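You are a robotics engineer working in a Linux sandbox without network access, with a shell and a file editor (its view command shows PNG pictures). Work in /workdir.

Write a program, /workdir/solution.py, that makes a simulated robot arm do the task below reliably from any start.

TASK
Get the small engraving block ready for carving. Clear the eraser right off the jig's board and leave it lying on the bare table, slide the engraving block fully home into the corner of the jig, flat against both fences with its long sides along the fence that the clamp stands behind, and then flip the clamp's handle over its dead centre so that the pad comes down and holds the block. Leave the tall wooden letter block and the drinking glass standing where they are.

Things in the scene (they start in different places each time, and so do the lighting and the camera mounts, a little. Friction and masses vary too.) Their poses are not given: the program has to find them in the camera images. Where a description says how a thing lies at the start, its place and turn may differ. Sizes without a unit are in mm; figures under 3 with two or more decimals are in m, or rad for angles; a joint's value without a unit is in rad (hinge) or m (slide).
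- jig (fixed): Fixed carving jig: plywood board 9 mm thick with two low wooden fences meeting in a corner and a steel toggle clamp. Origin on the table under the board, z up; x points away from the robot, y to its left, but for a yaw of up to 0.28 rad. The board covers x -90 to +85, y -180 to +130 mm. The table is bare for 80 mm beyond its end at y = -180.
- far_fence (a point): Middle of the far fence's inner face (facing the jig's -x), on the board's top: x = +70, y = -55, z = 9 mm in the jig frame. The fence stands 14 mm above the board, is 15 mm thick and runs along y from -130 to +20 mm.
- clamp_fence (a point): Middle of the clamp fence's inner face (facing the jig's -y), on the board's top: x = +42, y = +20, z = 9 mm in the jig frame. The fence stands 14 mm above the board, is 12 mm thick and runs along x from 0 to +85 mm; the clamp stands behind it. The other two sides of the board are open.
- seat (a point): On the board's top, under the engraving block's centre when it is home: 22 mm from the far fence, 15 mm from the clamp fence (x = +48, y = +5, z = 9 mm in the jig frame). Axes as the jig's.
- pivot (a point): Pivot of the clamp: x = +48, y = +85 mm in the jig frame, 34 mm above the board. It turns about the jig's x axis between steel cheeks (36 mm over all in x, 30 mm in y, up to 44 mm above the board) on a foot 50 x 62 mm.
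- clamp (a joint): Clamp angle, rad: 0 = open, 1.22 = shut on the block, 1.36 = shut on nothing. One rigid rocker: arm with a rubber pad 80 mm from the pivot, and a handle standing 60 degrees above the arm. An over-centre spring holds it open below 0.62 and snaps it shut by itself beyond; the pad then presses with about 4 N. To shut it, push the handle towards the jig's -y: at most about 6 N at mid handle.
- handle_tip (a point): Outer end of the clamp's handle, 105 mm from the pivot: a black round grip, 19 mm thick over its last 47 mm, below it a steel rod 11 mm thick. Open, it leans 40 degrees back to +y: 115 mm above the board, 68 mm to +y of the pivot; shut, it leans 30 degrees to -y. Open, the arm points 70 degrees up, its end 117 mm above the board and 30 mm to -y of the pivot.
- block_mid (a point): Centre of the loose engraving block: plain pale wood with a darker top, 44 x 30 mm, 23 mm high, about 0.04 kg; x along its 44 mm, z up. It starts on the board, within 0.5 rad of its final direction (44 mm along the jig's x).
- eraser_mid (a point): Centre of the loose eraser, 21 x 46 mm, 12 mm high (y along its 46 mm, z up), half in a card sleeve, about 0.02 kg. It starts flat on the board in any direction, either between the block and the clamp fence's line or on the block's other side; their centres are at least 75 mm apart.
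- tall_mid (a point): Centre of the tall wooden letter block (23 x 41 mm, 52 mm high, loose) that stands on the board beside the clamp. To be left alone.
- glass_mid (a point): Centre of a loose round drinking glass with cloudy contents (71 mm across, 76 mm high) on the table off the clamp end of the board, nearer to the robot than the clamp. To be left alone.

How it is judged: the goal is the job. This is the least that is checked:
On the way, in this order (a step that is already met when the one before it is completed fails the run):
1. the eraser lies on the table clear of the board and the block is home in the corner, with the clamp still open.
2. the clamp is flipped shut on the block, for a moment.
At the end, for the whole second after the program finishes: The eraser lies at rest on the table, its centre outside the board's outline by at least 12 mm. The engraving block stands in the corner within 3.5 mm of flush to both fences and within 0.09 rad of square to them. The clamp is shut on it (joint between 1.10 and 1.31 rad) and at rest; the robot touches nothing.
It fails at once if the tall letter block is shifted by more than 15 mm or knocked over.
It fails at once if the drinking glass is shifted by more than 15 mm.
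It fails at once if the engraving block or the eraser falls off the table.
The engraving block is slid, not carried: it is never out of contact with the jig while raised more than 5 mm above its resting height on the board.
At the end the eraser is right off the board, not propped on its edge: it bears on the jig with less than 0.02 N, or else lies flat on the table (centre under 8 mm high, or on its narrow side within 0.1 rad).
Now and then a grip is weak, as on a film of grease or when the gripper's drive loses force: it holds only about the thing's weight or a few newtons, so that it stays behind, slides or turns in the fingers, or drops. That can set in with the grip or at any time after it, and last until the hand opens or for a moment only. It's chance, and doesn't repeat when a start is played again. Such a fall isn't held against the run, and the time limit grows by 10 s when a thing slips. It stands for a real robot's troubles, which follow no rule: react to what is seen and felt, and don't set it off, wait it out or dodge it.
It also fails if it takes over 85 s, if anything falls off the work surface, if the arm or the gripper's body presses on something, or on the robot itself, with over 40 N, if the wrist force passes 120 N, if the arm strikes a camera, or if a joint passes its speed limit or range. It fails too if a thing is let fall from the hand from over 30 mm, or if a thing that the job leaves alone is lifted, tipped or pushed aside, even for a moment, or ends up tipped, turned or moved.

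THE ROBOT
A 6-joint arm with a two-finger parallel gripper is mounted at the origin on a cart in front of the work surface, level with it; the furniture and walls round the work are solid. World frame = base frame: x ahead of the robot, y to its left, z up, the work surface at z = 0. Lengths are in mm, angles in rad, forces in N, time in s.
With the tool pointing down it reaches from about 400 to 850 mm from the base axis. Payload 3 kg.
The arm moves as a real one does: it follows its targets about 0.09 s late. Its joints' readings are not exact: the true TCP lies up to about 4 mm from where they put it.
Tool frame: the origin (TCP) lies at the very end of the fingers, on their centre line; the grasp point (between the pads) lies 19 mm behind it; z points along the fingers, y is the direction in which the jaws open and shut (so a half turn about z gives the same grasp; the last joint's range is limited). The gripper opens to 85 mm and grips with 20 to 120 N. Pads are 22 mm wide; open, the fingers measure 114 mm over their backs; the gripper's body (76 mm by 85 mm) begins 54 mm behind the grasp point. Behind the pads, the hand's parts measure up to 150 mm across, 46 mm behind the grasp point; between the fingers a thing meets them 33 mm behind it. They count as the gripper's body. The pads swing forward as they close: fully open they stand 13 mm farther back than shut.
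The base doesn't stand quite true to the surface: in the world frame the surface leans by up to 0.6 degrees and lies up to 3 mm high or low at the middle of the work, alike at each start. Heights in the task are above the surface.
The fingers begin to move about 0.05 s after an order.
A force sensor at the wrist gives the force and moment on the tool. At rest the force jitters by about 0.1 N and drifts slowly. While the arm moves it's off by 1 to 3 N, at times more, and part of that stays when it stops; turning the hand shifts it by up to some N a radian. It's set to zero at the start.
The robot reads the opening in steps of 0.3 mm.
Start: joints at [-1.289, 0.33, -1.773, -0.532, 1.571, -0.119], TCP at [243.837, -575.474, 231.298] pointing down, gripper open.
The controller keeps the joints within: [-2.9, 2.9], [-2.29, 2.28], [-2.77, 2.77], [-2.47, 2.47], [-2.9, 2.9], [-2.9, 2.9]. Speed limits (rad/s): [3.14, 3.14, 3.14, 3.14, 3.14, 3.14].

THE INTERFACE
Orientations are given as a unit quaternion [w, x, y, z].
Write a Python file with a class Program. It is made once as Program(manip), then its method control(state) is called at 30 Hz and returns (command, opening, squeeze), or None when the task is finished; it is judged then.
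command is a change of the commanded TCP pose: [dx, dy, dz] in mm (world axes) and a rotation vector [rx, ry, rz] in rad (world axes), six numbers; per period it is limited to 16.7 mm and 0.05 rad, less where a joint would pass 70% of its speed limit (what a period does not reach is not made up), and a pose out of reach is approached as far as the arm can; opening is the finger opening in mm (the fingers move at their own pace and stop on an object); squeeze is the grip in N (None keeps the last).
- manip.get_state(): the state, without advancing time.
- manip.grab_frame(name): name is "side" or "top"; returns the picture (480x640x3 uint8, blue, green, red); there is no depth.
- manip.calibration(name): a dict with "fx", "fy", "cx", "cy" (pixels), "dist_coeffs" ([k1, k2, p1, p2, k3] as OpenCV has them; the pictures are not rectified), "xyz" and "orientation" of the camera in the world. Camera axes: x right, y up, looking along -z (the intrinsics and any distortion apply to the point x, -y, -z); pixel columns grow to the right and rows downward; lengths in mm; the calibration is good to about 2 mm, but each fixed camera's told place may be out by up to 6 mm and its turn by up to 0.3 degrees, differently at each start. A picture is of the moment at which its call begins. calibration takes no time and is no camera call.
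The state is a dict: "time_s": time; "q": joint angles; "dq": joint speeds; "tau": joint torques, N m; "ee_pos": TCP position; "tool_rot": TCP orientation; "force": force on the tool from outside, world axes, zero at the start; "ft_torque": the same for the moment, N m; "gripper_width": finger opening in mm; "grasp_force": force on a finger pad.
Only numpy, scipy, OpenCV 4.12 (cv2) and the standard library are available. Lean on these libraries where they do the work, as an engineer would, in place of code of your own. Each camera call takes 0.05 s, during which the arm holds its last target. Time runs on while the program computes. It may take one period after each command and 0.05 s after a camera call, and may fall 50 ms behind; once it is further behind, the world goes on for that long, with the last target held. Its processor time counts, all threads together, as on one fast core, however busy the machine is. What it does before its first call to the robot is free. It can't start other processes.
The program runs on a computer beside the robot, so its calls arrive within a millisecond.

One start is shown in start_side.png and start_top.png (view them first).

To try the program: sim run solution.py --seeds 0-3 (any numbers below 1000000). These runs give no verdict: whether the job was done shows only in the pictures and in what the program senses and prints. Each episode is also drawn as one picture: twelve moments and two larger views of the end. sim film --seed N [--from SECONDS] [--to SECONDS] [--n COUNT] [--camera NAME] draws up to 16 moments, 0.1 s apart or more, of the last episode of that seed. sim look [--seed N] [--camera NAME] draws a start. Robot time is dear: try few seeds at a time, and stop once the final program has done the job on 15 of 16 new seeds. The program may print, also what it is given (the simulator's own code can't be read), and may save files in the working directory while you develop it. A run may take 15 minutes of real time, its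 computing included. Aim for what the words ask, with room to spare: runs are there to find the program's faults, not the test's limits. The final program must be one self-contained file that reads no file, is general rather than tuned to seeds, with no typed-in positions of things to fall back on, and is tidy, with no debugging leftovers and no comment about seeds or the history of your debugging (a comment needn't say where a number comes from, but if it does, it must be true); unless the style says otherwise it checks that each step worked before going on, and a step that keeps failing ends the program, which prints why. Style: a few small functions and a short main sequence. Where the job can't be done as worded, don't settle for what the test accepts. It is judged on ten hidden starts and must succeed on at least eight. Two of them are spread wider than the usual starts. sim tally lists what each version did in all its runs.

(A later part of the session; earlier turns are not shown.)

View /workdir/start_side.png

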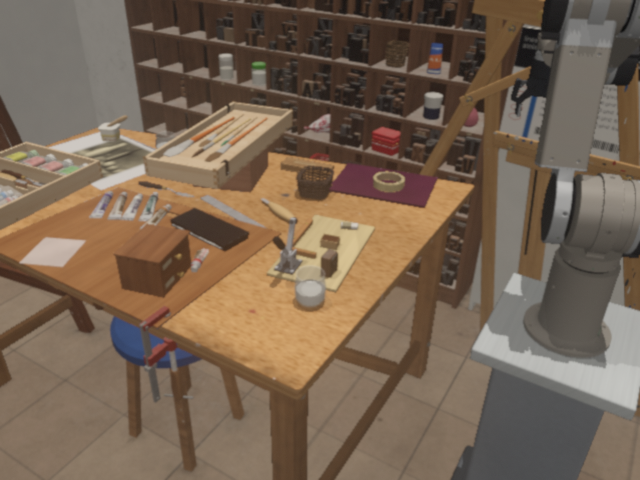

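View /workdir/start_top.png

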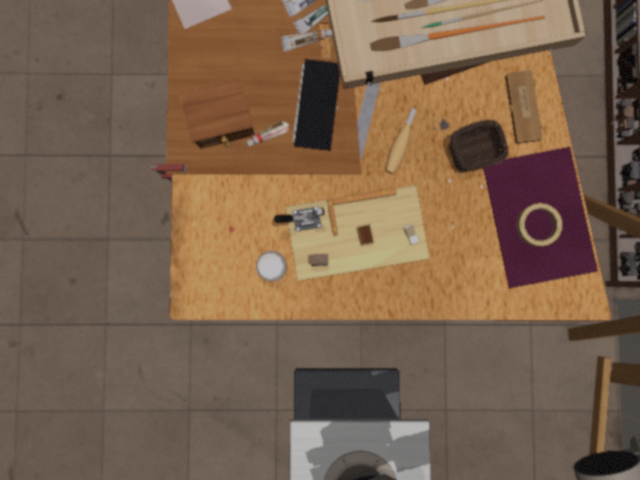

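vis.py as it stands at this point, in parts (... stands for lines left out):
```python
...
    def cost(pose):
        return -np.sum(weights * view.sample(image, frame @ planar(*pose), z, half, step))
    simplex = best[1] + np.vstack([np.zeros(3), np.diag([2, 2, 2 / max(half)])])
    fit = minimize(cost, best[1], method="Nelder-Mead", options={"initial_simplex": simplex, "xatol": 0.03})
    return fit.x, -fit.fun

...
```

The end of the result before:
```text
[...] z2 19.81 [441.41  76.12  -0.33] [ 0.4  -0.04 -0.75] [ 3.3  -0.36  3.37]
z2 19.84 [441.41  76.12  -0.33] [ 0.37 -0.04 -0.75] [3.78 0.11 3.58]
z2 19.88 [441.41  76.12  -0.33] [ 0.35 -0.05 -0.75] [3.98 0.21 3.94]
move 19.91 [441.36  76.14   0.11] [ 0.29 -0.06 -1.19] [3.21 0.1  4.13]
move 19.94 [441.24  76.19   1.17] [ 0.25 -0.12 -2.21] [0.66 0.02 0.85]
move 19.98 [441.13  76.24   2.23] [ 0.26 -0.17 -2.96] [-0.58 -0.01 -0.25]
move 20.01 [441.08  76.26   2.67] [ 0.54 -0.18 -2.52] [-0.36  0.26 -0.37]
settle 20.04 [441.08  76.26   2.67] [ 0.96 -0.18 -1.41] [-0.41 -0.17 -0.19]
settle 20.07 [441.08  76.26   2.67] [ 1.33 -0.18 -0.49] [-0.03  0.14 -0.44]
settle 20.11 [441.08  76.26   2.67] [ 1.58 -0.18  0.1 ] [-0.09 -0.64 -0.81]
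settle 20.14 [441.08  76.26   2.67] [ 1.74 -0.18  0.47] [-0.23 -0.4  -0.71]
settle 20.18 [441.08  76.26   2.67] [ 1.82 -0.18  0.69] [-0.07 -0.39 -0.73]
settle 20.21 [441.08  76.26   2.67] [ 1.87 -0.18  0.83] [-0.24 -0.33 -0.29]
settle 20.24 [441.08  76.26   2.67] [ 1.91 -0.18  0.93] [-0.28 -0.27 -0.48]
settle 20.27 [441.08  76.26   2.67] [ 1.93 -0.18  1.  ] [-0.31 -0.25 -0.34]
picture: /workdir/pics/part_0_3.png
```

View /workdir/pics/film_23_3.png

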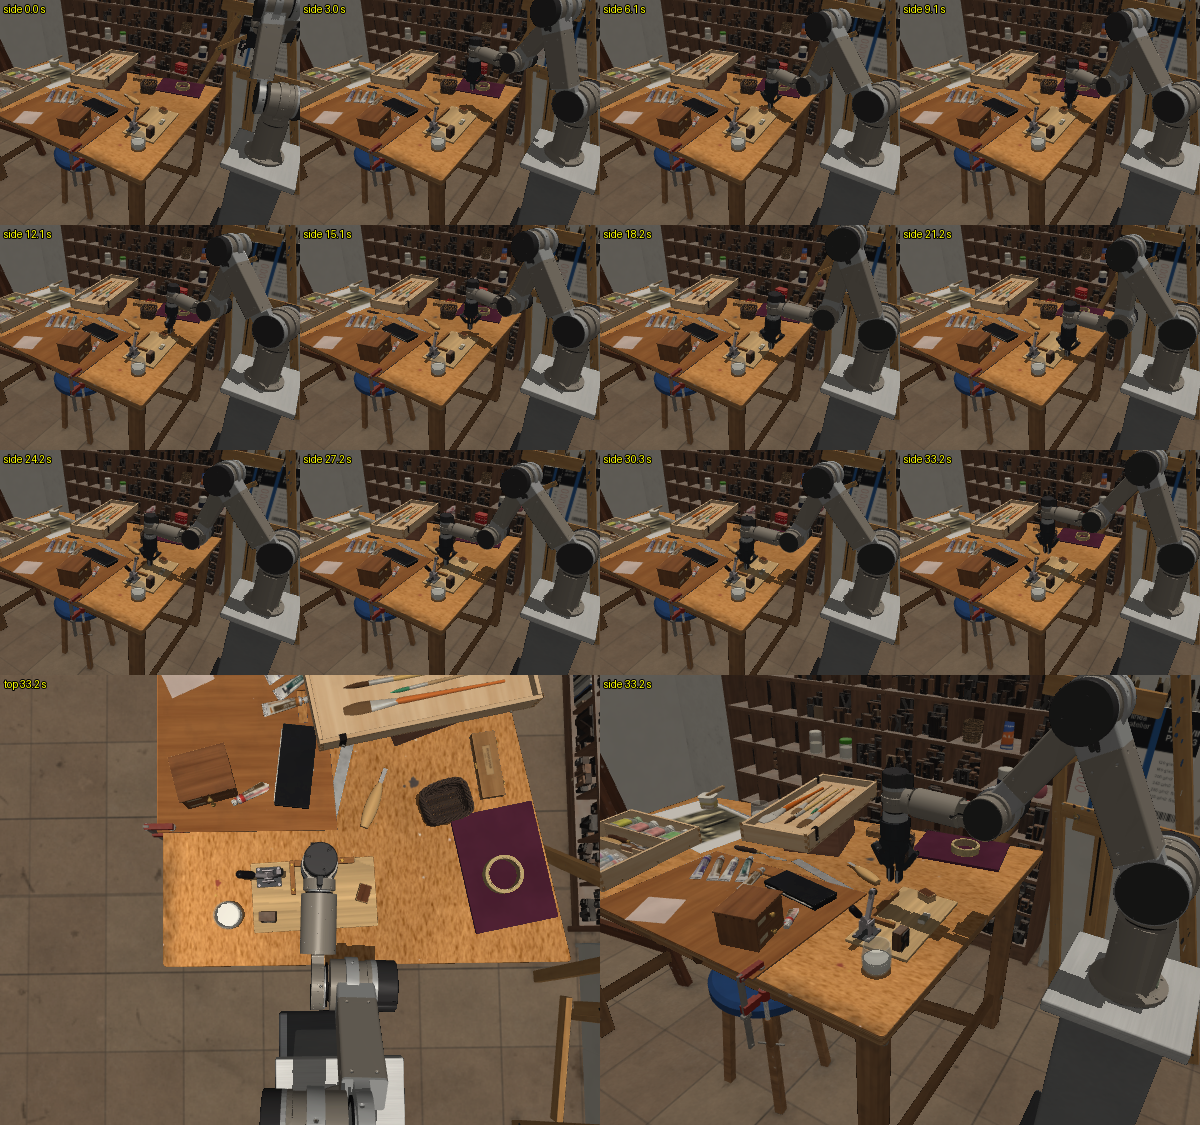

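```bash
cd /workdir; cat > solution.py <<'E'
"""Clear the eraser off the carving jig, slide the block into the corner and shut the clamp.

The top camera finds the jig and the things on it; touching the jig takes out the camera's
offset. Places are in the jig's frame, in mm; a pose on the board is (x, y, yaw).
Everything that moves the arm is a generator that yields one command per period.
"""
import cv2
import numpy as np
from scipy.optimize import minimize
from scipy.spatial.transform import Rotation

PERIOD = 1 / 30
X, Y, Z = np.eye(3)

# The jig and the things on it.
BOARD = (-90, 85, -180, 130)
BOARD_TOP = 9
FAR_FENCE, CLAMP_FENCE = 70, 20
BLOCK_HALF_X, BLOCK_HALF_Y, BLOCK_HEIGHT = 22, 15, 23
ERASER_HEIGHT = 12
SEAT = np.array([48, 5])
PIVOT = np.array([48, 85, BOARD_TOP + 34])
HANDLE_LENGTH, HANDLE_RADIUS = 105, 9.5
HANDLE_OPEN, HANDLE_SHUT = np.radians([40, -30])  # from upright, towards +y

# What the camera looks for: rectangles (x0, x1, y0, y1, shade), each painted over the last.
JIG_SHAPE = [(*BOARD, 1), (70, 85, -130, 20, -0.3), (0, 85, 20, 32, -0.3), (23, 73, 54, 116, 2)]
BLOCK_SHAPE = [(-22, 22, -15, 15, 1)]
ERASER_SHAPE = [(-23, 23, -10.5, 10.5, 1), (-19, 6, -10.5, 10.5, 0.35)]
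GRIP_SHAPE = [(-9.5, 9.5, -15, 15, 1)]
MIN_CONTRAST = 0.08

# The hand. Its yaw is the direction in which the narrow sides of the fingers face.
FINGER_HALF_WIDTH = 11
FACING_X, FACING_Y = 0, -np.pi / 2
SQUEEZE = 30
TOUCH_FORCE, BUMP_FORCE = 4.5, 25
PUSH_LEAN = 0.15  # towards -y, which keeps the hand's body away from the open clamp
PUSH_HEIGHT = BOARD_TOP + 6
HOVER_HEIGHT = BOARD_TOP + BLOCK_HEIGHT + 15
OVER_CLAMP = 175
TRIES = 4


class Failure(Exception):
    """The job cannot go on; the message says why."""


def rotation(wxyz):
    return Rotation.from_quat(np.roll(wxyz, -1))


def planar(x, y, yaw):
    c, s = np.cos(yaw), np.sin(yaw)
    return np.array([[c, -s, x], [s, c, y], [0, 0, 1]])


def wrap(yaw, low):
    """The same direction but for half turns, between low and low + pi."""
    return (yaw - low) % np.pi + low


# ---------------------------------------------------------------- seeing

class View:
    """A picture from the top camera, as logarithms of its colours."""

    def __init__(self, manip):
        cal = manip.calibration("top")
        lens = np.array([[cal["fx"], 0, cal["cx"]], [0, cal["fy"], cal["cy"]], [0, 0, 1]])
        picture = np.mean([manip.grab_frame("top") for _ in range(2)], axis=0, dtype=np.float32)
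        picture = cv2.undistort(picture, lens, np.asarray(cal["dist_coeffs"]))
        blue, self.green, self.red = cv2.split(np.log(picture + 5))
        self.pale = np.clip(blue - self.red, -1, 0)  # hardly changed by shadows
        axes = np.diag([1, -1, -1]) @ rotation(cal["orientation"]).as_matrix().T
        self.projection = lens @ np.column_stack([axes, -axes @ cal["xyz"]])

    def sample(self, image, frame, z, half, step):
        """The image on a level grid at height z, centred on and aligned with the frame."""
        p = self.projection
        plane = np.column_stack([p[:, 0], p[:, 1], p[:, 2] * z + p[:, 3]])
        nx, ny = (int(h / step) for h in half)
        grid = np.array([[step, 0, -nx * step], [0, step, -ny * step], [0, 0, 1]])
        return cv2.warpPerspective(image, plane @ frame @ grid, (2 * nx + 1, 2 * ny + 1),
                                   flags=cv2.INTER_LINEAR | cv2.WARP_INVERSE_MAP,
                                   borderMode=cv2.BORDER_REPLICATE)

    def against_board(self, image, jig):
        """The image less its usual value on the bare board."""
        return image - np.median(self.sample(image, jig @ planar(-10, -80, 0), BOARD_TOP, (70, 90), 4))


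def edge_filter(shape, step):
    """Weights that measure the contrast along the shape's edges, and their half size."""
    half = np.abs(shape)[:, :4].reshape(-1, 2, 2).max(axis=(0, 2)) + 12
    x, y = np.meshgrid(*(np.arange(-int(h / step), int(h / step) + 1) * step for h in half))
    drawing = np.zeros(x.shape, np.float32)
    for x0, x1, y0, y1, shade in shape:
        inside = np.minimum([x - x0, y - y0], [x1 - x, y1 - y])
        drawing += np.clip(inside / step + 0.5, 0, 1).prod(axis=0) * (shade - drawing)
    weights = cv2.GaussianBlur(drawing, None, 1.5 / step) - cv2.GaussianBlur(drawing, None, 5 / step)
    return weights / np.sum(weights * drawing), half


def locate(name, view, image, shape, z, frame, area, yaws, step=2):
    """The pose in the frame, searched over area (x0, x1, y0, y1), at which the shape fits best."""
    weights, half = edge_filter(shape, step)
    low, high = np.reshape(area, (2, 2)).T
    middle, radius = (low + high) / 2, np.linalg.norm(high - low) / 2

    def best_at(yaw):
        turned = planar(*middle, yaw)
        scores = cv2.matchTemplate(view.sample(image, frame @ turned, z, half + radius, step),
                                   weights, cv2.TM_CCORR)
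        cells = np.indices(scores.shape).reshape(2, -1).T - (np.array(scores.shape) - 1) / 2
        places = middle + step * cells[:, ::-1] @ turned[:2, :2].T
        scores = np.where(((places >= low) & (places <= high)).all(axis=1), scores.ravel(), -np.inf)
        return scores.max(), (*places[scores.argmax()], yaw)

    def misfit(pose):
        return -np.sum(weights * view.sample(image, frame @ planar(*pose), z, half, step))

    guess = max(map(best_at, yaws))[1]
    simplex = guess + np.vstack([np.zeros(3), np.diag([2, 2, 2 / max(half)])])
    fit = minimize(misfit, guess, method="Nelder-Mead", options={"initial_simplex": simplex, "xatol": 0.03})
    if -fit.fun < MIN_CONTRAST:
        raise Failure(f"cannot see the {name}")
    return fit.x


def find_jig(view):
    within_reach = (420, 780, -280, 320)
    return locate("jig", view, view.pale, JIG_SHAPE, BOARD_TOP, np.eye(3), within_reach,
                  np.arange(-0.42, 0.43, 0.035), step=3)


def find_block(view, jig):
    """The block's top is darker than the fences and browner than a shadow."""
    dark_brown = -np.maximum(view.against_board(view.red, jig), view.against_board(view.pale, jig))
    x, y, yaw = locate("block", view, np.clip(dark_brown, 0, 0.4), BLOCK_SHAPE, BOARD_TOP + BLOCK_HEIGHT,
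                       jig, (-90, 55, -180, 12), np.arange(-1.5, 1.6, 0.15))
    return np.array([x, y, wrap(yaw, -np.pi / 2)])


def find_eraser(view, jig):
    """The eraser is paler than the board and the table, and not dark."""
    bright = view.against_board(view.green, jig) > -0.8
    white = np.maximum(view.against_board(view.pale, jig) + 0.05, 0) * bright
    return locate("eraser", view, white, ERASER_SHAPE, BOARD_TOP + ERASER_HEIGHT,
                  jig, (-115, 95, -255, 12), np.arange(-np.pi, np.pi, 0.2))


def handle_angle(view, jig):
    """The handle's angle from upright: the one at which its grip looks darkest against its sides."""
    def darkness(angle):
        levels = []
        for radius in np.linspace(HANDLE_LENGTH - 42, HANDLE_LENGTH - 5, 6):
            x, y, z = PIVOT + radius * np.array([0, np.sin(angle), np.cos(angle)])
            levels.append(view.sample(view.red, jig @ planar(x, y, 0), z, (5, 5), 2).mean())
        return -np.mean(levels)

    return max(np.radians(np.arange(-45, 50)), key=darkness)


# ---------------------------------------------------------------- moving

class Arm:
    """Moves the fingertips in the jig's frame."""

    def __init__(self, state, jig_pose):
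        self.state = state
        self.origin = np.array([*jig_pose[:2], 0])
        self.axes = Rotation.from_rotvec(jig_pose[2] * Z)
        self.target, self.turn = state["ee_pos"], rotation(state["tool_rot"])
        self.opening = 0

    @property
    def tip(self):
        return self.axes.inv().apply(self.state["ee_pos"] - self.origin)

    def command(self, target, turn):
        change = np.concatenate([target - self.target, (turn * self.turn.inv()).as_rotvec()])
        self.target, self.turn = target, turn
        return change, self.opening, SQUEEZE

    def wait(self, seconds):
        for _ in range(round(seconds / PERIOD)):
            yield self.command(self.target, self.turn)

    def follow(self, points, turn, speed):
        """Pass through the points and come to the turn, starting and stopping smoothly."""
        path = np.vstack([self.target, self.origin + self.axes.apply(points)])
        along = np.concatenate([[0], np.cumsum(np.linalg.norm(np.diff(path, axis=0), axis=1))])
        first_turn, first_force = self.turn, self.state["force"]
        swing = (turn * first_turn.inv()).as_rotvec()
        seconds = max(along[-1] / speed, np.linalg.norm(swing) / 0.85, np.sqrt(along[-1] / 300))
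        for share in (1 - np.cos(np.linspace(0, np.pi, int(seconds / PERIOD) + 2)[1:])) / 2:
            target = np.array([np.interp(share * along[-1], along, axis) for axis in path.T])
            yield self.command(target, Rotation.from_rotvec(share * swing) * first_turn)
            if np.linalg.norm(self.state["force"] - first_force) > BUMP_FORCE:
                yield self.command(self.state["ee_pos"], self.turn)
                raise Failure(f"the hand bumped into something at {self.tip.round()}")
        yield from self.wait(0.1)

    def move(self, point, yaw=None, lean=0, speed=220):
        """Go straight to the point; without a yaw the hand keeps its turn."""
        turn = self.turn if yaw is None else self.axes * Rotation.from_euler("xzx", [np.pi, yaw, lean])
        yield from self.follow([point], turn, speed)

    def rise(self, height):
        yield from self.move((*self.tip[:2], height))

    def feel(self, direction, goal, speed):
        """Creep along an axis up to the goal's level. Returns the place of a touch, or None."""
        yield from self.wait(0.1)
        heading, first_force = self.axes.apply(direction), self.state["force"]
        for _ in range(int(((goal - self.tip) @ direction + 8) / speed / PERIOD)):
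            yield self.command(self.target + heading * speed * PERIOD, self.turn)
            if (first_force - self.state["force"]) @ heading > TOUCH_FORCE:
                touch = self.tip
                lead = (self.target - self.state["ee_pos"]) @ heading
                yield self.command(self.target - (lead + 3) * heading, self.turn)
                yield from self.wait(0.15)
                return touch
            if (goal - self.tip) @ direction < 0:
                break
        return None

    def set_fingers(self, opening):
        self.opening = opening
        yield from self.wait(0.25 + abs(opening - self.state["gripper_width"]) / 130)


# ---------------------------------------------------------------- the job

def touch_face(arm, name, direction, expected, slack, speed):
    """Feel for a face of the jig and shift the arm's idea of the jig to agree with it."""
    for _ in range(TRIES):
        touch = yield from arm.feel(direction, expected + slack * direction, speed)
        if touch is None:
            break
        again = yield from arm.feel(direction, touch + 2 * direction, 10)
        if again is not None:
            arm.origin = arm.origin + arm.axes.apply(direction) * ((again - expected) @ direction)
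            return
    raise Failure(f"cannot feel the {name}")


def register(arm, things):
    """Touch the table, the board's end and the far fence, which fixes z, y and x."""
    gap = 20
    end = np.array([10, BOARD[2] - FINGER_HALF_WIDTH, 0])
    yield from arm.move(end - gap * Y + 100 * Z, FACING_Y)
    yield from arm.move(end - gap * Y + 10 * Z)
    yield from touch_face(arm, "table", -Z, end, 10, 10)
    yield from arm.move(end - gap * Y + 4 * Z)
    yield from touch_face(arm, "board's end", Y, end, gap, 20)
    yield from arm.move(end - 8 * Y + 6 * Z)
    yield from arm.rise(HOVER_HEIGHT)

    free_y = max(range(-110, -20, 5), key=lambda y: min(np.hypot(30 - t[0], y - t[1]) for t in things))
    fence = np.array([FAR_FENCE - FINGER_HALF_WIDTH, free_y, PUSH_HEIGHT])
    yield from arm.move((fence[0] - gap, free_y, HOVER_HEIGHT), FACING_X)
    yield from arm.move(fence - gap * X)
    yield from touch_face(arm, "far fence", X, fence, gap, 20)
    yield from arm.move(fence - 8 * X)
    yield from arm.rise(HOVER_HEIGHT)


def look(arm, manip):
    """Take the arm out of the camera's way, beyond the board's end, and take a picture."""
    yield from arm.move((-10, -340, max(arm.tip[2], 130)))
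    return View(manip)


def off_board(place):
    """How far the place lies outside the board's outline; negative on the board."""
    x0, x1, y0, y1 = BOARD
    return max(x0 - place[0], place[0] - x1, y0 - place[1], place[1] - y1)


def move_eraser(arm, eraser, block):
    """Carry the eraser round the block and lay it beyond the board's end, unless the grip is lost."""
    grip_height, carry_height, rest_y = 3.5, BOARD_TOP + 24, BOARD[2] - 45
    grip = np.array([*eraser[:2], grip_height + (BOARD_TOP if off_board(eraser) < 0 else 0)])
    arm.opening = 42
    yield from arm.move((*eraser[:2], HOVER_HEIGHT), wrap(eraser[2], -np.pi / 2))
    yield from arm.move((*eraser[:2], BOARD_TOP + ERASER_HEIGHT + 4))
    yield from arm.feel(-Z, grip, 18)
    yield from arm.set_fingers(0)

    lane = block[0] + (60 if block[0] < -20 else -60)
    route = [eraser[:2]]
    if eraser[1] > block[1]:
        route += [(lane, eraser[1]), (lane, block[1] - 45)]
    route.append((np.clip(route[-1][0], -40, 40), rest_y))
    for k, place in enumerate(route):
        yield from arm.move((*place, carry_height), FACING_X if k else None, speed=120)
        if arm.state["gripper_width"] < 8:
            print("the eraser is not in the fingers")
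            break
    else:
        yield from arm.move((*route[-1], grip_height + 12))
        yield from arm.feel(-Z, (grip_height - 2) * Z, 15)
        yield from arm.set_fingers(36)
    yield from arm.rise(HOVER_HEIGHT)


def lower_behind(arm, place, yaw):
    arm.opening = 12
    yield from arm.move((*place, HOVER_HEIGHT), yaw, PUSH_LEAN)
    yield from arm.move((*place, PUSH_HEIGHT), speed=80)


def withdraw(arm, direction):
    yield from arm.move(arm.tip - 7 * direction)
    yield from arm.rise(HOVER_HEIGHT)


def push_square(arm, block, goal_y):
    """Push the block by its long side up to goal_y, steering it square on the way."""
    x, _, yaw = block
    behind = BLOCK_HALF_Y + FINGER_HALF_WIDTH
    normal = np.array([-np.sin(yaw), np.cos(yaw)])
    yield from lower_behind(arm, block[:2] - (behind + 8) * normal, FACING_Y + yaw)
    yield from arm.move((*(block[:2] - (behind - 2) * normal), PUSH_HEIGHT), speed=40)
    yield from arm.move((x, goal_y - behind, PUSH_HEIGHT), FACING_Y, PUSH_LEAN, speed=55)
    yield from withdraw(arm, Y)


def push_to_fence(arm, start, direction, yaw, half_size):
    """Push the block from start along an axis until it is felt to stop at the fence."""
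    behind = (half_size + FINGER_HALF_WIDTH) * direction
    start = np.array([*start, PUSH_HEIGHT]) - behind
    stop = start + ((np.append(SEAT, 0) - behind - start) @ direction) * direction
    yield from lower_behind(arm, (start - 10 * direction)[:2], yaw)
    yield from arm.move(stop - 8 * direction, speed=50)
    yield from arm.feel(direction, stop + 6 * direction, 14)
    yield from withdraw(arm, direction)


def slide_block(arm, block):
    """Square the block up short of the clamp fence, then push it to the far fence and into the corner."""
    x, y, _ = block
    lane_y = SEAT[1] - 16
    if y < lane_y - 5:
        yield from push_square(arm, block, lane_y)
        y = lane_y
    yield from push_to_fence(arm, (x, min(y, SEAT[1] - 7)), X, FACING_X, BLOCK_HALF_X)
    yield from push_to_fence(arm, (SEAT[0], y), Y, FACING_Y, BLOCK_HALF_Y)


def is_home(block):
    return max(SEAT - block[:2]) < 2 and abs(block[2]) < 0.06


def flip_clamp(arm):
    """Push the handle's end along its arc until it is well past the dead centre."""
    angles = np.linspace(HANDLE_OPEN, np.radians(-6), 12)
    ends = PIVOT + HANDLE_LENGTH * np.column_stack([0 * angles, np.sin(angles), np.cos(angles)])
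    arc = ends + (HANDLE_RADIUS + FINGER_HALF_WIDTH) * Y - 18 * Z
    start = arc[0] + 10 * Y
    arm.opening = 0
    yield from arm.move((PIVOT[0], -100, OVER_CLAMP), FACING_Y)
    yield from arm.move((*start[:2], OVER_CLAMP))
    yield from arm.move(start)
    yield from arm.follow(arc, arm.turn, 40)
    yield from arm.wait(0.3)
    yield from arm.rise(OVER_CLAMP)


class Program:
    def __init__(self, manip):
        self.manip = manip
        self.arm = None
        self.steps = self.job()

    def job(self):
        view = View(self.manip)
        jig_pose = find_jig(view)
        jig = planar(*jig_pose)
        block, eraser = find_block(view, jig), find_eraser(view, jig)
        arm = self.arm = Arm(self.manip.get_state(), jig_pose)
        yield from register(arm, (block, eraser))

        for _ in range(TRIES):
            yield from move_eraser(arm, eraser, block)
            view = yield from look(arm, self.manip)
            block, eraser = find_block(view, jig), find_eraser(view, jig)
            if off_board(eraser) > 28:
                break
        else:
            raise Failure("the eraser is still not clear of the board")

        for _ in range(TRIES):
            yield from slide_block(arm, block)
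            block = find_block((yield from look(arm, self.manip)), jig)
            if is_home(block):
                break
        else:
            raise Failure("the block will not go home")

        for _ in range(TRIES):
            yield from flip_clamp(arm)
            view = yield from look(arm, self.manip)
            if handle_angle(view, jig) < 0:
                break
        else:
            raise Failure("the clamp will not shut")
        print("done")

    def control(self, state):
        if self.arm:
            self.arm.state = state
        try:
            return next(self.steps, None)
        except Failure as failure:
            print("stopped:", failure)
            return None
E
cat > tail.py <<'E'

# ---- development logging
import pickle, os
np.set_printoptions(precision=2, suppress=True)
LOG={'views':[],'st':[]}
_P=Program; _loc=locate; _feel=Arm.feel; _V=View.__init__; _ha=handle_angle
def locate(name,*a,**k):
    r=_loc(name,*a,**k); print(' see',name,r); return r
def handle_angle(*a):
    r=_ha(*a); print(' handle',np.degrees(r)); return r
def feel(s,d,g,v):
    r=yield from _feel(s,d,g,v); print(' feel %.1f'%s.state['time_s'],d,r if r is not None else ('none',s.tip)); return r
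Arm.feel=feel
class Spy:
    def __init__(s,m): s.m=m
    def calibration(s,n): LOG['cal']=s.m.calibration(n); return LOG['cal']
    def get_state(s): return s.m.get_state()
    def grab_frame(s,n): f=s.m.grab_frame(n); LOG['views'].append(f); return f
class Program(_P):
    def __init__(s,m): super().__init__(Spy(m)); s.m=m
    def control(s,st):
        c=super().control(st)
        LOG['st'].append((st,s.arm.tip,s.arm.target))
        if c is None:
            LOG['side']=s.m.grab_frame('side'); LOG['side_cal']=s.m.calibration('side')
            os.makedirs('logs',exist_ok=True); k=int(abs(LOG['cal']['xyz'][0]*1e4))%100000
            q=np.array([x[0]['q'] for x in LOG['st']]); print(' log',k,'q3min',q[:,2].min().round(2),'q6',q[:,5].min().round(2),q[:,5].max().round(2),'enderr',st['ee_pos']-s.arm.target)
            pickle.dump(LOG,open(f'logs/{k}.pkl','wb'))
        return c
E
cat solution.py tail.py > dev.py; sim run dev.py --seeds 2-3
```

```text
seed 2: ran (51.18 s, 0.43 s of it while the program computed)
  peaks (forces smoothed over 0.04 s; joint_speed as a share of its limit): {'wrist_N': 32.79, 'joint_speed': 0.45}
  printed:
     see jig [576.42 -78.9   -0.23]
     see block [ -38.52 -136.1    -0.45]
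     see eraser [-17.15 -39.26  -2.65]
     feel 4.3 [-0. -0. -1.] [   9.15 -210.49   -0.22]
     feel 5.0 [-0. -0. -1.] [   9.34 -210.53   -0.32]
     feel 6.4 [0. 1. 0.] [   9.77 -195.29    4.31]
     feel 7.3 [0. 1. 0.] [   9.71 -195.14    4.4 ]
     feel 11.6 [1. 0. 0.] [  54.74 -100.11   15.53]
     feel 12.3 [1. 0. 0.] [  54.68 -100.01   15.33]
     feel 15.0 [-0. -0. -1.] ('none', array([-17.22, -39.43,  11.92]))
     feel 20.2 [-0. -0. -1.] [  21.52 -225.98    1.57]
     see block [ -38.49 -136.     -0.44]
     see eraser [  20.26 -222.45   -3.16]
     feel 33.9 [1. 0. 0.] [ 15.15 -11.12  15.49]
     feel 38.6 [0. 1. 0.] [ 49.07 -20.42  16.15]
     see block [47.53  7.73 -0.  ]
     handle -31.0
    done
     log 29556 q3min -2.38 q6 -0.6 1.82 enderr [-0.28 -0.21  1.11]
seed 3: ran (54.32 s, 0.5 s of it while the program computed)
  peaks (forces smoothed over 0.04 s; joint_speed as a share of its limit): {'wrist_N': 32.6, 'joint_speed': 0.46}
  printed:
     see jig [559.19  76.96   0.05]
     see block [  -8.55 -146.63   -0.34]
     see eraser [-49.79 -46.07  -1.52]
     feel 5.2 [-0. -0. -1.] [   9.13 -210.84   -0.08]
     feel 5.9 [-0. -0. -1.] [   9.26 -210.88   -0.16]
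     feel 7.6 [0. 1. 0.] [   9.9  -187.95    4.59]
     feel 8.5 [0. 1. 0.] [   9.83 -187.81    4.67]
     feel 13.0 [1. 0. 0.] [ 59.37 -70.08  15.53]
     feel 13.8 [1. 0. 0.] [ 59.35 -70.    15.39]
     feel 17.7 [-0. -0. -1.] ('none', array([-49.92, -46.45,  11.95]))
     feel 24.1 [-0. -0. -1.] [ -39.91 -225.27    1.89]
     see block [  -8.74 -146.58   -0.32]
     see eraser [ -40.15 -223.69   -0.  ]
     feel 37.2 [1. 0. 0.] [ 15.39 -11.03  15.42]
     feel 41.8 [0. 1. 0.] [ 48.79 -20.58  15.98]
     see block [48.29  6.96 -0.01]
     handle -27.0
    done
     log 82483 q3min -2.38 q6 -0.6 1.83 enderr [-0.29 -0.28  1.11]
seed 2 drawn, picture: /workdir/pics/film_25_2.png
seed 3 drawn, picture: /workdir/pics/film_25_3.png
2 run
```

View /workdir/pics/film_25_2.png

```bash
cd /workdir; cat > ends.py <<'E'
import sys,pickle,glob,os
from solution import *
class M:
    def __init__(s,f,c): s.f=list(f); s.c=c
    def calibration(s,n): return s.c
    def grab_frame(s,n): return s.f.pop(0)
if __name__=='__main__':
  rows=[]
  for f in sorted(glob.glob('logs/*.pkl'),key=os.path.getmtime)[-int(sys.argv[1]):]:
    L=pickle.load(open(f,'rb'));V=L['views']
    v=View(M(V[:2],L['cal']));J=planar(*find_jig(v));T=[]
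    for k in (len(V)-4,len(V)-2):
        im=np.mean(V[k:k+2],0,dtype='f');im=cv2.undistort(im,np.array([[L['cal']['fx'],0,L['cal']['cx']],[0,L['cal']['fy'],L['cal']['cy']],[0,0,1]]),L['cal']['dist_coeffs'])
        o=v.sample(im,J@planar(0,-60,-np.pi/2),32,(200,110),.8).clip(0,255).astype('u1')[::-1].copy()
        T.append(o)
    s=cv2.resize(L['side'][180:330,230:420],None,fx=T[0].shape[0]/150,fy=T[0].shape[0]/150,interpolation=cv2.INTER_CUBIC)
    cv2.putText(s,f[5:-4],(5,20),0,.6,(255,255,255),2)
    rows.append(np.hstack(T+[s]))
  cv2.imwrite('z.png',np.vstack(rows))
E
python3 ends.py 2; sim film --seed 2 --from 44 --to 49 --n 16 --camera side; python3 -c "
import pickle,numpy as np
np.set_printoptions(precision=1,suppress=True,linewidth=200)
L=pickle.load(open('logs/29556.pkl','rb'))
for i,(s,t,_) in enumerate(L['st']):
  if np.linalg.norm(s['force'])>2.7 or i%25==0: print(round(s['time_s'],2),t,s['force'],round(s['gripper_width'],1),round(s['grasp_force'],1))
"
```

View /workdir/z.png

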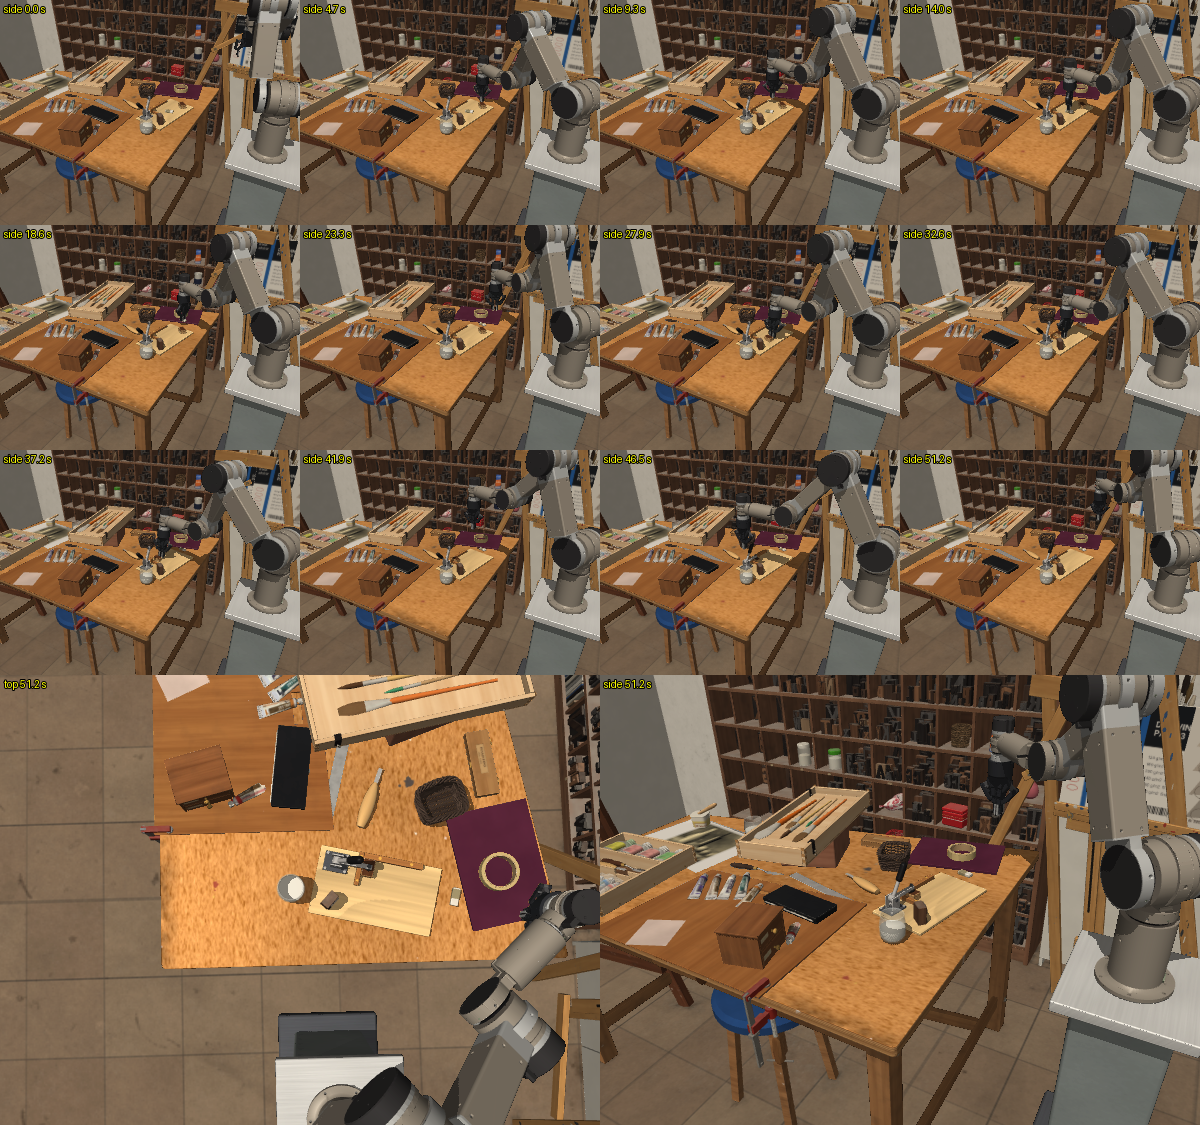

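```text
picture: /workdir/pics/part_1_2.png
0.0 [-210.2 -559.2  230.7] [0. 0. 0.] 85.4 0.0
1.07 [-140.4 -450.1  192.2] [-0.5 -1.5  0.2] 0.0 0.0
1.14 [-128.8 -432.9  187.6] [-0.9 -1.6  2.1] 0.0 0.0
1.21 [-117.2 -414.9  181.2] [-2.3 -1.6  0.3] 0.0 0.0
1.27 [-105.5 -396.5  174.3] [-1.4 -2.5  1.4] 0.0 0.0
1.41 [ -81.9 -359.7  160.5] [ 0.7 -2.5 -2.2] 0.0 0.0
1.71 [ -36.7 -281.8  128.6] [ 1.2 -0.3 -2.5] 0.0 0.0
1.91 [ -12.9 -242.9  113.6] [-0.9 -0.7  1.6] 0.0 0.0
2.74 [  14.1 -212.8   43.1] [ 0.6  0.8 -1.6] 0.0 0.0
2.81 [  13.1 -212.4   28.6] [-1.3 -0.5 -2.5] 0.0 0.0
3.58 [  10.1 -211.6    6.5] [ 0.2 -0.1  0.5] 0.0 0.0
4.17 [   9.2 -210.5   -0.2] [-3.7  2.3 10.4] 0.0 5.1
4.21 [   9.2 -210.5   -0.3] [-10.2   6.7  16.7] 0.0 8.4
4.24 [   9.3 -210.5   -0.2] [-7.1  4.2 11.9] -0.0 5.8
4.28 [   9.3 -210.5   -0.2] [-7.1  4.2 12.3] -0.0 6.1
4.31 [   9.3 -210.5   -0.2] [-7.   4.1 12.3] -0.0 6.0
4.34 [   9.3 -210.5   -0.2] [-6.9  4.2 12.3] -0.0 6.0
4.38 [   9.3 -210.5   -0.2] [-7.1  4.2 12.4] -0.0 6.0
4.41 [   9.3 -210.5   -0.2] [-7.1  4.1 12.5] -0.0 6.0
4.44 [   9.3 -210.5   -0.2] [-7.   4.2 12.2] -0.0 6.0
4.47 [   9.3 -210.5   -0.2] [-7.1  4.2 12.4] -0.0 6.0
4.51 [   9.3 -210.5   -0.2] [-7.1  4.2 12.3] -0.0 6.0
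4.54 [   9.3 -210.5   -0.2] [-7.   3.9 12.3] -0.0 6.0
4.58 [   9.3 -210.5   -0.2] [-7.   4.4 12.5] -0.0 6.0
4.61 [   9.3 -210.5   -0.2] [-7.1  4.1 12.4] -0.0 6.0
4.64 [   9.3 -210.5   -0.2] [-7.   4.2 12.6] -0.0 6.0
4.67 [   9.3 -210.5   -0.2] [-7.   4.1 12.5] -0.0 6.0
4.71 [   9.3 -210.5   -0.2] [-7.1  4.2 12.4] -0.0 6.0
4.74 [   9.3 -210.5   -0.2] [-7.1  4.2 12.3] -0.0 6.0
4.78 [   9.3 -210.5   -0.2] [-6.8  4.2 12.4] -0.0 6.0
4.81 [   9.3 -210.5   -0.2] [-7.   4.4 12.2] -0.0 6.0
4.84 [   9.3 -210.5   -0.3] [-7.3  4.6 13.5] -0.0 6.4
4.88 [   9.3 -210.5   -0.3] [-11.8   7.6  23.7] -0.0 11.7
4.91 [   9.4 -210.5   -0.3] [-18.   11.2  28.4] 0.0 14.3
4.94 [   9.4 -210.5   -0.3] [-18.   11.2  27.4] 0.0 13.6
4.97 [   9.5 -210.6   -0.2] [-7.2  2.6  8.6] -0.0 4.4
5.01 [   9.5 -210.6   -0.2] [-2.2  0.3  3.8] -0.0 1.7
5.04 [   9.5 -210.6    0.2] [-2.4  0.5  3.9] -0.0 1.9
5.08 [   9.5 -210.6    0.1] [-2.3  0.6  4.1] -0.0 1.9
5.11 [   9.5 -210.6    0.2] [-1.3 -0.4  3.1] -0.0 1.9
5.24 [   9.3 -210.5    1.6] [-0.1 -0.2 -0.1] 0.0 0.0
6.08 [   9.6 -197.4    3.9] [-0.6 -0.3  0.5] 0.0 0.0
6.21 [   9.8 -195.3    4.3] [-0.1 -6.5 -2.5] 0.0 2.7
6.24 [   9.7 -195.2    4.4] [ 0.9 -8.7 -4.5] -0.0 4.3
6.28 [   9.7 -195.3    4.4] [ 1.4 -7.5 -4.5] -0.0 3.3
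6.31 [   9.7 -195.3    4.4] [ 1.3 -7.2 -4.6] -0.0 3.2
6.34 [   9.7 -195.3    4.4] [ 1.4 -7.3 -4.5] -0.0 3.2
6.38 [   9.7 -195.3    4.4] [ 1.4 -7.2 -4.5] -0.0 3.1
6.41 [   9.7 -195.3    4.4] [ 1.4 -7.4 -4.6] -0.0 3.1
6.44 [   9.7 -195.3    4.4] [ 1.4 -7.3 -4.4] -0.0 3.1
6.47 [   9.7 -195.3    4.4] [ 1.4 -7.3 -4.5] -0.0 3.1
6.51 [   9.7 -195.3    4.4] [ 1.3 -7.3 -4.4] -0.0 3.2
6.54 [   9.7 -195.3    4.4] [ 1.5 -7.3 -4.5] -0.0 3.2
6.58 [   9.7 -195.3    4.4] [ 1.4 -7.5 -4.6] -0.0 3.2
6.61 [   9.7 -195.3    4.4] [ 1.4 -7.4 -4.7] -0.0 3.2
6.64 [   9.7 -195.3    4.4] [ 1.4 -7.3 -4.4] -0.0 3.2
6.67 [   9.7 -195.3    4.4] [ 1.4 -7.2 -4.6] -0.0 3.2
6.71 [   9.7 -195.3    4.4] [ 1.5 -7.4 -4.5] -0.0 3.2
6.74 [   9.7 -195.3    4.4] [ 1.3 -7.3 -4.4] -0.0 3.2
6.78 [   9.7 -195.3    4.4] [ 1.3 -7.2 -4.5] -0.0 3.2
6.81 [   9.7 -195.3    4.4] [ 1.4 -7.5 -4.5] -0.0 3.2
6.84 [   9.7 -195.3    4.4] [ 1.3 -7.2 -4.5] -0.0 3.2
6.88 [   9.7 -195.3    4.4] [ 1.3 -7.4 -4.4] -0.0 3.2
6.91 [   9.7 -195.3    4.4] [ 1.4 -7.3 -4.5] -0.0 3.2
6.94 [   9.7 -195.3    4.4] [ 1.4 -7.2 -4.5] -0.0 3.2
6.97 [   9.7 -195.3    4.4] [ 1.3 -7.4 -4.5] -0.0 3.2
7.01 [   9.7 -195.3    4.4] [ 1.5 -7.3 -4.5] -0.0 3.2
7.04 [   9.7 -195.2    4.4] [ -0.  -11.1  -4.8] 0.0 5.3
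7.08 [   9.7 -195.2    4.4] [  0.2 -11.3  -4.7] -0.0 5.3
7.11 [   9.7 -195.1    4.4] [ -0.1 -12.9  -4.4] -0.0 6.1
7.14 [   9.6 -195.1    4.4] [  2.  -13.7  -4.8] -0.0 6.5
7.17 [   9.7 -195.1    4.5] [  1.  -12.7  -6. ] -0.0 6.1
7.21 [   9.7 -195.1    4.5] [  0.8 -12.9  -5.9] -0.0 6.0
7.24 [   9.7 -195.1    4.5] [  0.8 -12.9  -5.9] -0.0 6.0
7.28 [   9.7 -191.     4.5] [  1.  -13.2  -5.5] -0.0 6.0
7.31 [   9.7 -191.     4.5] [  1.2 -12.9  -5.8] -0.0 6.0
7.34 [   9.7 -191.     4.5] [  0.9 -12.9  -6.2] -0.0 6.0
7.38 [   9.6 -191.1    4.5] [ 2.9 -7.9 -5.3] -0.0 3.4
7.74 [   9.9 -197.1   15.5] [-0.2 -0.5 -1.8] 0.0 0.0
7.84 [  12.4 -198.    32.3] [-1.5 -2.5 -1.1] 0.0 0.0
8.57 [  11.9 -184.9   47.9] [ 0.3 -1.3 -1.2] 0.0 0.0
9.41 [  30.  -124.1   50.2] [0.3 1.  0.8] 0.0 0.0
10.24 [  37.3 -100.5   32.5] [-0.6 -1.4  0.9] 0.0 0.0
11.07 [  48.6 -100.2   16.1] [0.1 0.1 0.4] 0.0 0.0
11.41 [  54.7 -100.1   15.5] [-15.6   3.8  10. ] 0.0 8.1
11.44 [  54.9 -100.1   15.3] [-28.    6.9  23.3] -0.0 14.8
11.47 [  54.8 -100.1   15.3] [-27.4   6.5  23.8] -0.0 13.9
11.51 [  54.7 -100.1   15.2] [-16.1   2.9  18.4] 0.0 8.2
11.91 [ 52.6 -99.6  13.9] [0.3 0.1 0.1] 0.0 0.0
12.18 [  54.7 -100.    15.3] [-10.9   4.6  -2.2] -0.0 5.7
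12.21 [  54.7 -100.    15.3] [-13.4   5.2   1.4] -0.0 7.4
12.24 [  54.7 -100.    15.3] [-11.5   4.5   2.1] -0.0 6.7
12.74 [ 53.2 -98.9  23. ] [1.  0.2 0.5] 0.0 0.0
13.57 [-11.9 -47.5  45.7] [-1.   0.4 -1. ] 42.0 0.0
14.41 [-18.6 -39.3  22.9] [ 0.3 -0.2  0.2] 42.0 0.0
15.24 [-17.1 -39.5  10.5] [-0.4 -0.4  0.6] 21.4 0.2
15.28 [-17.  -39.5  10.6] [-3.3  1.3  6.4] 19.0 29.7
15.31 [-17.  -39.5  10.6] [-1.3  0.7  3.2] 19.0 29.4
15.34 [-17.  -39.5  10.6] [-1.5  0.7  3.2] 19.0 29.4
15.38 [-17.  -39.5  10.6] [-1.6  0.8  3. ] 19.0 29.4
15.41 [-17.  -39.5  10.6] [-1.5  0.6  3.2] 19.0 29.4
15.44 [-17.  -39.5  10.6] [-1.4  0.7  3.2] 19.0 29.4
15.47 [-17.  -39.5  10.6] [-1.6  0.7  3.2] 19.0 29.4
15.51 [-17.  -39.5  10.6] [-1.6  0.8  3.2] 19.0 29.4
15.54 [-17.  -39.5  10.6] [-1.6  0.7  3.1] 19.0 29.4
15.57 [-17.  -39.5  10.6] [-1.6  0.8  3.1] 19.0 29.4
15.61 [-17.  -39.5  10.7] [-1.6  0.7  3.3] 19.0 29.4
15.64 [-17.  -39.5  10.6] [-1.6  0.7  3.3] 19.0 29.4
15.68 [-17.  -39.5  10.6] [-1.4  0.8  3.2] 19.0 29.4
15.71 [-17.  -39.5  10.7] [-1.2  0.7  2.9] 19.0 29.3
16.07 [-14.5 -40.   34. ] [-0.5  0.4 -0.2] 19.0 29.4
16.18 [-15.9 -39.8  32.7] [-2.2  0.5 -1.7] 19.0 29.4
16.91 [ 21.1 -40.   34.6] [0.3 0.4 1. ] 19.0 29.4
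17.74 [  21.4 -167.2   33.6] [-0.2 -1.5 -1.2] 19.0 29.4
18.11 [  21.5 -182.2   33.6] [ 1.   2.7 -0.2] 19.0 29.4
18.57 [  21.3 -225.9   33.3] [ 0.3  0.7 -0.2] 19.0 29.4
19.41 [  21.3 -225.9   10.7] [-0.1  0.1 -0.7] 19.0 29.4
20.04 [  21.5 -226.     1.6] [-9.6  5.7 16.7] 19.0 31.1
20.07 [  21.7 -226.1    1.6] [-11.1   6.5  19. ] 19.0 31.4
20.11 [  21.8 -226.1    1.6] [-6.9  3.9 13.7] 19.0 30.8
20.24 [  21.8 -226.1    2.4] [-0.   0.2 -0.7] 19.0 29.4
20.31 [  21.7 -225.8    2.8] [ 1.   4.2 -1.1] 24.7 1.8
20.38 [  22.1 -224.7    3.3] [ 2.4 17.  -6. ] 34.6 6.9
20.41 [  22.2 -224.     3.2] [ 1.2 10.9 -4.8] 35.6 5.4
20.44 [  22.2 -224.     3.2] [ 1.8 11.7 -6.1] 35.9 5.7
20.48 [  22.2 -224.     3.3] [ 2.1 11.4 -6.7] 35.9 5.4
20.51 [  22.2 -224.     3.3] [ 2.  11.4 -6.9] 35.9 5.4
20.54 [  22.2 -224.     3.3] [ 2.3 11.2 -7. ] 35.9 5.3
20.57 [  22.2 -224.     3.3] [ 2.2 11.3 -6.9] 35.9 5.3
20.61 [  22.2 -224.     3.3] [ 2.2 11.3 -6.7] 35.9 5.3
20.64 [  22.1 -224.     3.4] [  2.6  11.1 -10. ] 35.9 5.0
20.68 [  22.1 -224.     4. ] [  0.2  10.6 -10.3] 35.9 4.9
20.71 [  22.3 -224.1    5.8] [  0.7  10.6 -10.4] 35.9 4.7
20.74 [  22.9 -224.5    9.1] [-0.6  2.6 -2. ] 35.9 1.8
21.07 [  24.9 -225.8   48.3] [0.3 0.6 0.5] 35.9 0.0
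21.24 [  22.5 -226.7   51.1] [ 0.1  3.2 -1.3] 35.9 0.0
21.27 [  21.4 -229.6   53.7] [ 0.3  3.5 -1. ] 35.9 0.0
21.31 [  19.9 -234.    57. ] [ 0.5  3.3 -0.4] 35.9 0.0
21.71 [  -7.5 -322.   117.8] [-1.8 -1.4  1.5] 35.9 0.0
22.17 [ -10.2 -339.4  129.9] [-0.1  0.1  0.2] 35.9 0.0
23.0 [ -21.8 -305.7  112.1] [-1.5 -1.3  0.2] 11.9 0.0
23.83 [ -41.2 -216.7   73.8] [-0.  -1.1  0.7] 11.9 0.0
23.97 [ -43.9 -204.5   67.8] [-1.8 -2.1 -0.8] 11.9 0.0
24.67 [ -51.9 -171.    50.4] [-0.3 -1.  -0.2] 11.9 0.0
25.5 [ -51.3 -157.1   14.2] [-0.8 -0.1  0.4] 11.9 0.0
26.33 [ -45.1 -129.8   16.3] [-0.3  0.2  0.8] 11.9 0.1
27.17 [-40.6 -62.8  15.6] [ 0.3 -0.8  0.1] 11.9 0.1
28.0 [-39.7 -37.   14.9] [ 0.6  0.7 -0.1] 11.9 0.1
28.23 [-39.5 -41.7  15.2] [-0.8 -0.1 -2.7] 11.9 0.0
28.83 [-40.4 -41.7  47.1] [0.5 0.  0.4] 11.9 0.0
29.67 [-65.1 -26.   45.3] [-0.8 -0.6  0.8] 11.9 0.0
29.93 [-73.7 -20.   45.3] [-1.  -2.2 -1.5] 11.9 0.0
30.5 [-82.4 -13.   46.1] [-0.1 -0.2 -0.1] 11.9 0.0
31.33 [-78.5 -11.3  17. ] [ 0.3 -0.9  0.3] 11.9 0.0
32.17 [-27.9 -11.2  15.6] [-0.6  1.   0.2] 11.9 0.1
33.0 [  7.  -11.3  15.6] [-0.2  0.2  0.4] 11.9 0.1
33.73 [ 15.2 -11.1  15.5] [-11.7   1.5   7. ] 11.9 6.0
33.77 [ 15.2 -11.1  15.4] [-22.    3.1  20.3] 11.9 11.2
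33.8 [ 15.2 -11.1  15.4] [-21.6   3.   20.6] 11.9 10.9
33.83 [ 15.2 -11.1  15.3] [-15.3   1.9  16.8] 11.9 7.8
34.67 [  8.  -10.3  47.9] [-0.1  0.3 -0.4] 11.9 0.0
35.4 [ 19.2 -18.9  50. ] [-1.2  2.2  1.4] 11.9 0.0
35.5 [ 22.5 -21.8  50. ] [-0.6  0.4 -0.3] 11.9 0.0
36.33 [ 45.  -41.5  50.1] [-0.4  0.1  0.2] 11.9 0.0
37.17 [ 47.8 -47.   15.2] [ 0.1 -0.  -0.1] 11.9 0.0
38.0 [ 49.2 -25.5  16.5] [-0.2 -0.6  0.6] 11.9 0.1
38.37 [ 49.  -20.4  16.1] [-0.8 -3.9  0.4] 11.9 2.2
38.4 [ 49.1 -20.4  16.1] [-1.8 -5.3  0.1] 11.9 2.2
38.43 [ 48.9 -20.4  16.1] [ 1.1 -6.5  1.8] 11.9 3.1
38.47 [ 48.8 -20.4  16. ] [ 1.2 -6.1  2.8] 11.9 2.7
38.5 [ 48.8 -20.4  16. ] [ 1.  -6.2  3.3] 11.9 2.6
38.53 [ 48.8 -20.4  16. ] [ 1.1 -6.2  3.3] 11.9 2.6
38.57 [ 48.8 -20.4  16. ] [ 1.2 -6.1  3.3] 11.9 2.6
38.6 [ 48.8 -20.4  16. ] [ 1.1 -5.9  3.4] 11.9 2.6
38.63 [ 48.8 -20.4  16. ] [ 1.2 -6.   3.4] 11.9 2.6
38.67 [ 48.8 -20.4  16. ] [ 1.8 -4.4  3. ] 11.9 2.2
38.83 [ 48.7 -23.9  15.7] [ 0.2 -0.2 -0.9] 11.9 0.0
39.67 [ 41.6 -62.4  57.9] [ 1. -1. -1.] 11.9 0.0
40.5 [  -5.6 -297.6  116.5] [-1.7  0.2 -0.9] 11.9 0.0
41.23 [  -7.4 -329.3  133.3] [-0.5 -2.5  1.6] 0.0 0.0
41.43 [   4.  -284.1  141.7] [-0.4 -1.4 -0.6] 0.0 0.0
41.53 [  11.4 -254.5  147.3] [ 0.6 -3.1  0.3] 0.0 0.0
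41.57 [  14.  -244.1  149.3] [-0.7 -3.2  0.4] 0.0 0.0
41.63 [  19.3 -222.8  153.3] [ 2.2 -1.3 -1.3] 0.0 0.0
42.27 [  47.5 -101.2  174.7] [ 0.2 -0.7  0.3] 0.0 0.0
42.63 [ 49.9 -60.3 177.6] [-0.2 -2.7 -1.2] 0.0 0.0
42.67 [ 50.  -52.  177.6] [-0.4 -3.7 -0.8] 0.0 0.0
42.7 [ 50.  -43.2 177.6] [-1.3 -2.5 -0.5] 0.0 0.0
43.1 [ 48.6  86.3 181. ] [-1.7 -0.9  1.9] 0.0 0.0
43.17 [ 48.5 107.2 181.1] [-0.1 -0.9  2.6] 0.0 0.0
43.93 [ 50.4 183.4 150.6] [ 1.9 -1.  -0.2] 0.0 0.0
44.77 [ 46.3 176.9 102.8] [ 0.3 -0.3  0.5] 0.0 0.0
45.03 [ 49.1 165.8 112.2] [1.2 4.5 0.7] 0.0 2.6
45.07 [ 49.1 164.4 113.4] [2.4 6.1 1.7] -0.0 3.1
45.1 [ 49.1 163.  114.6] [2.6 6.6 2.9] -0.0 3.4
45.13 [ 49.1 161.5 115.8] [1.7 7.4 4.4] 0.0 3.7
45.17 [ 49.2 160.1 117. ] [0.9 8.8 5.6] 0.0 4.2
45.2 [ 49.2 158.6 118.1] [-0.5  9.1  7.1] 0.0 4.6
45.23 [ 49.3 157.  119.2] [-1.6  9.6  8. ] 0.0 4.8
45.27 [ 49.3 155.4 120.3] [-1.9 10.6  9.7] 0.0 5.3
45.3 [ 49.4 153.8 121.4] [-1.8 12.8 10.8] 0.0 5.6
45.33 [ 49.4 152.1 122.4] [-3.2 13.2 11.9] 0.0 5.9
45.37 [ 49.5 150.3 123.4] [-1.2 11.  10.7] 0.0 5.3
45.4 [ 49.5 148.4 124.3] [-1.  10.7 11.1] 0.0 5.1
45.43 [ 49.6 146.4 125.1] [-0.7  8.9 10.1] 0.0 4.5
45.47 [ 49.6 144.4 125.8] [-0.3  8.2  7.9] 0.0 3.9
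45.5 [ 49.5 142.2 126.3] [-0.4  6.3  6.5] 0.0 3.3
45.53 [ 49.4 140.1 126.8] [0.3 4.9 6. ] 0.0 2.9
45.57 [ 49.4 137.9 127.3] [1.  4.2 5.2] 0.0 2.5
45.6 [ 49.3 135.8 127.8] [-0.1  3.9  4.2] 0.0 2.2
45.63 [ 49.3 133.7 128.2] [-0.2  2.9  4. ] 0.0 1.9
45.67 [ 49.2 131.6 128.6] [1.  2.7 3.4] 0.0 1.7
45.7 [ 49.1 129.4 128.8] [1.1 2.6 3.5] -0.0 1.4
46.43 [ 46.9  96.6 129. ] [-0.7 -1.   0. ] 0.0 0.0
47.27 [ 45.6  93.9 147.6] [-1.1 -1.2 -1.2] 0.0 0.0
48.1 [ 39.1  25.  175.6] [ 1.4 -1.6  0. ] 0.0 0.0
48.63 [  16.9 -141.1  175.3] [-0.9  2.4 -1.4] 0.0 0.0
48.67 [  15.  -152.3  175.3] [-1.4  2.  -1.4] 0.0 0.0
48.77 [   8.7 -184.8  175.4] [-0.8  0.9 -2.8] 0.0 0.0
48.93 [   3.  -236.9  178.5] [-0.4  0.6 -0.9] 0.0 0.0
```

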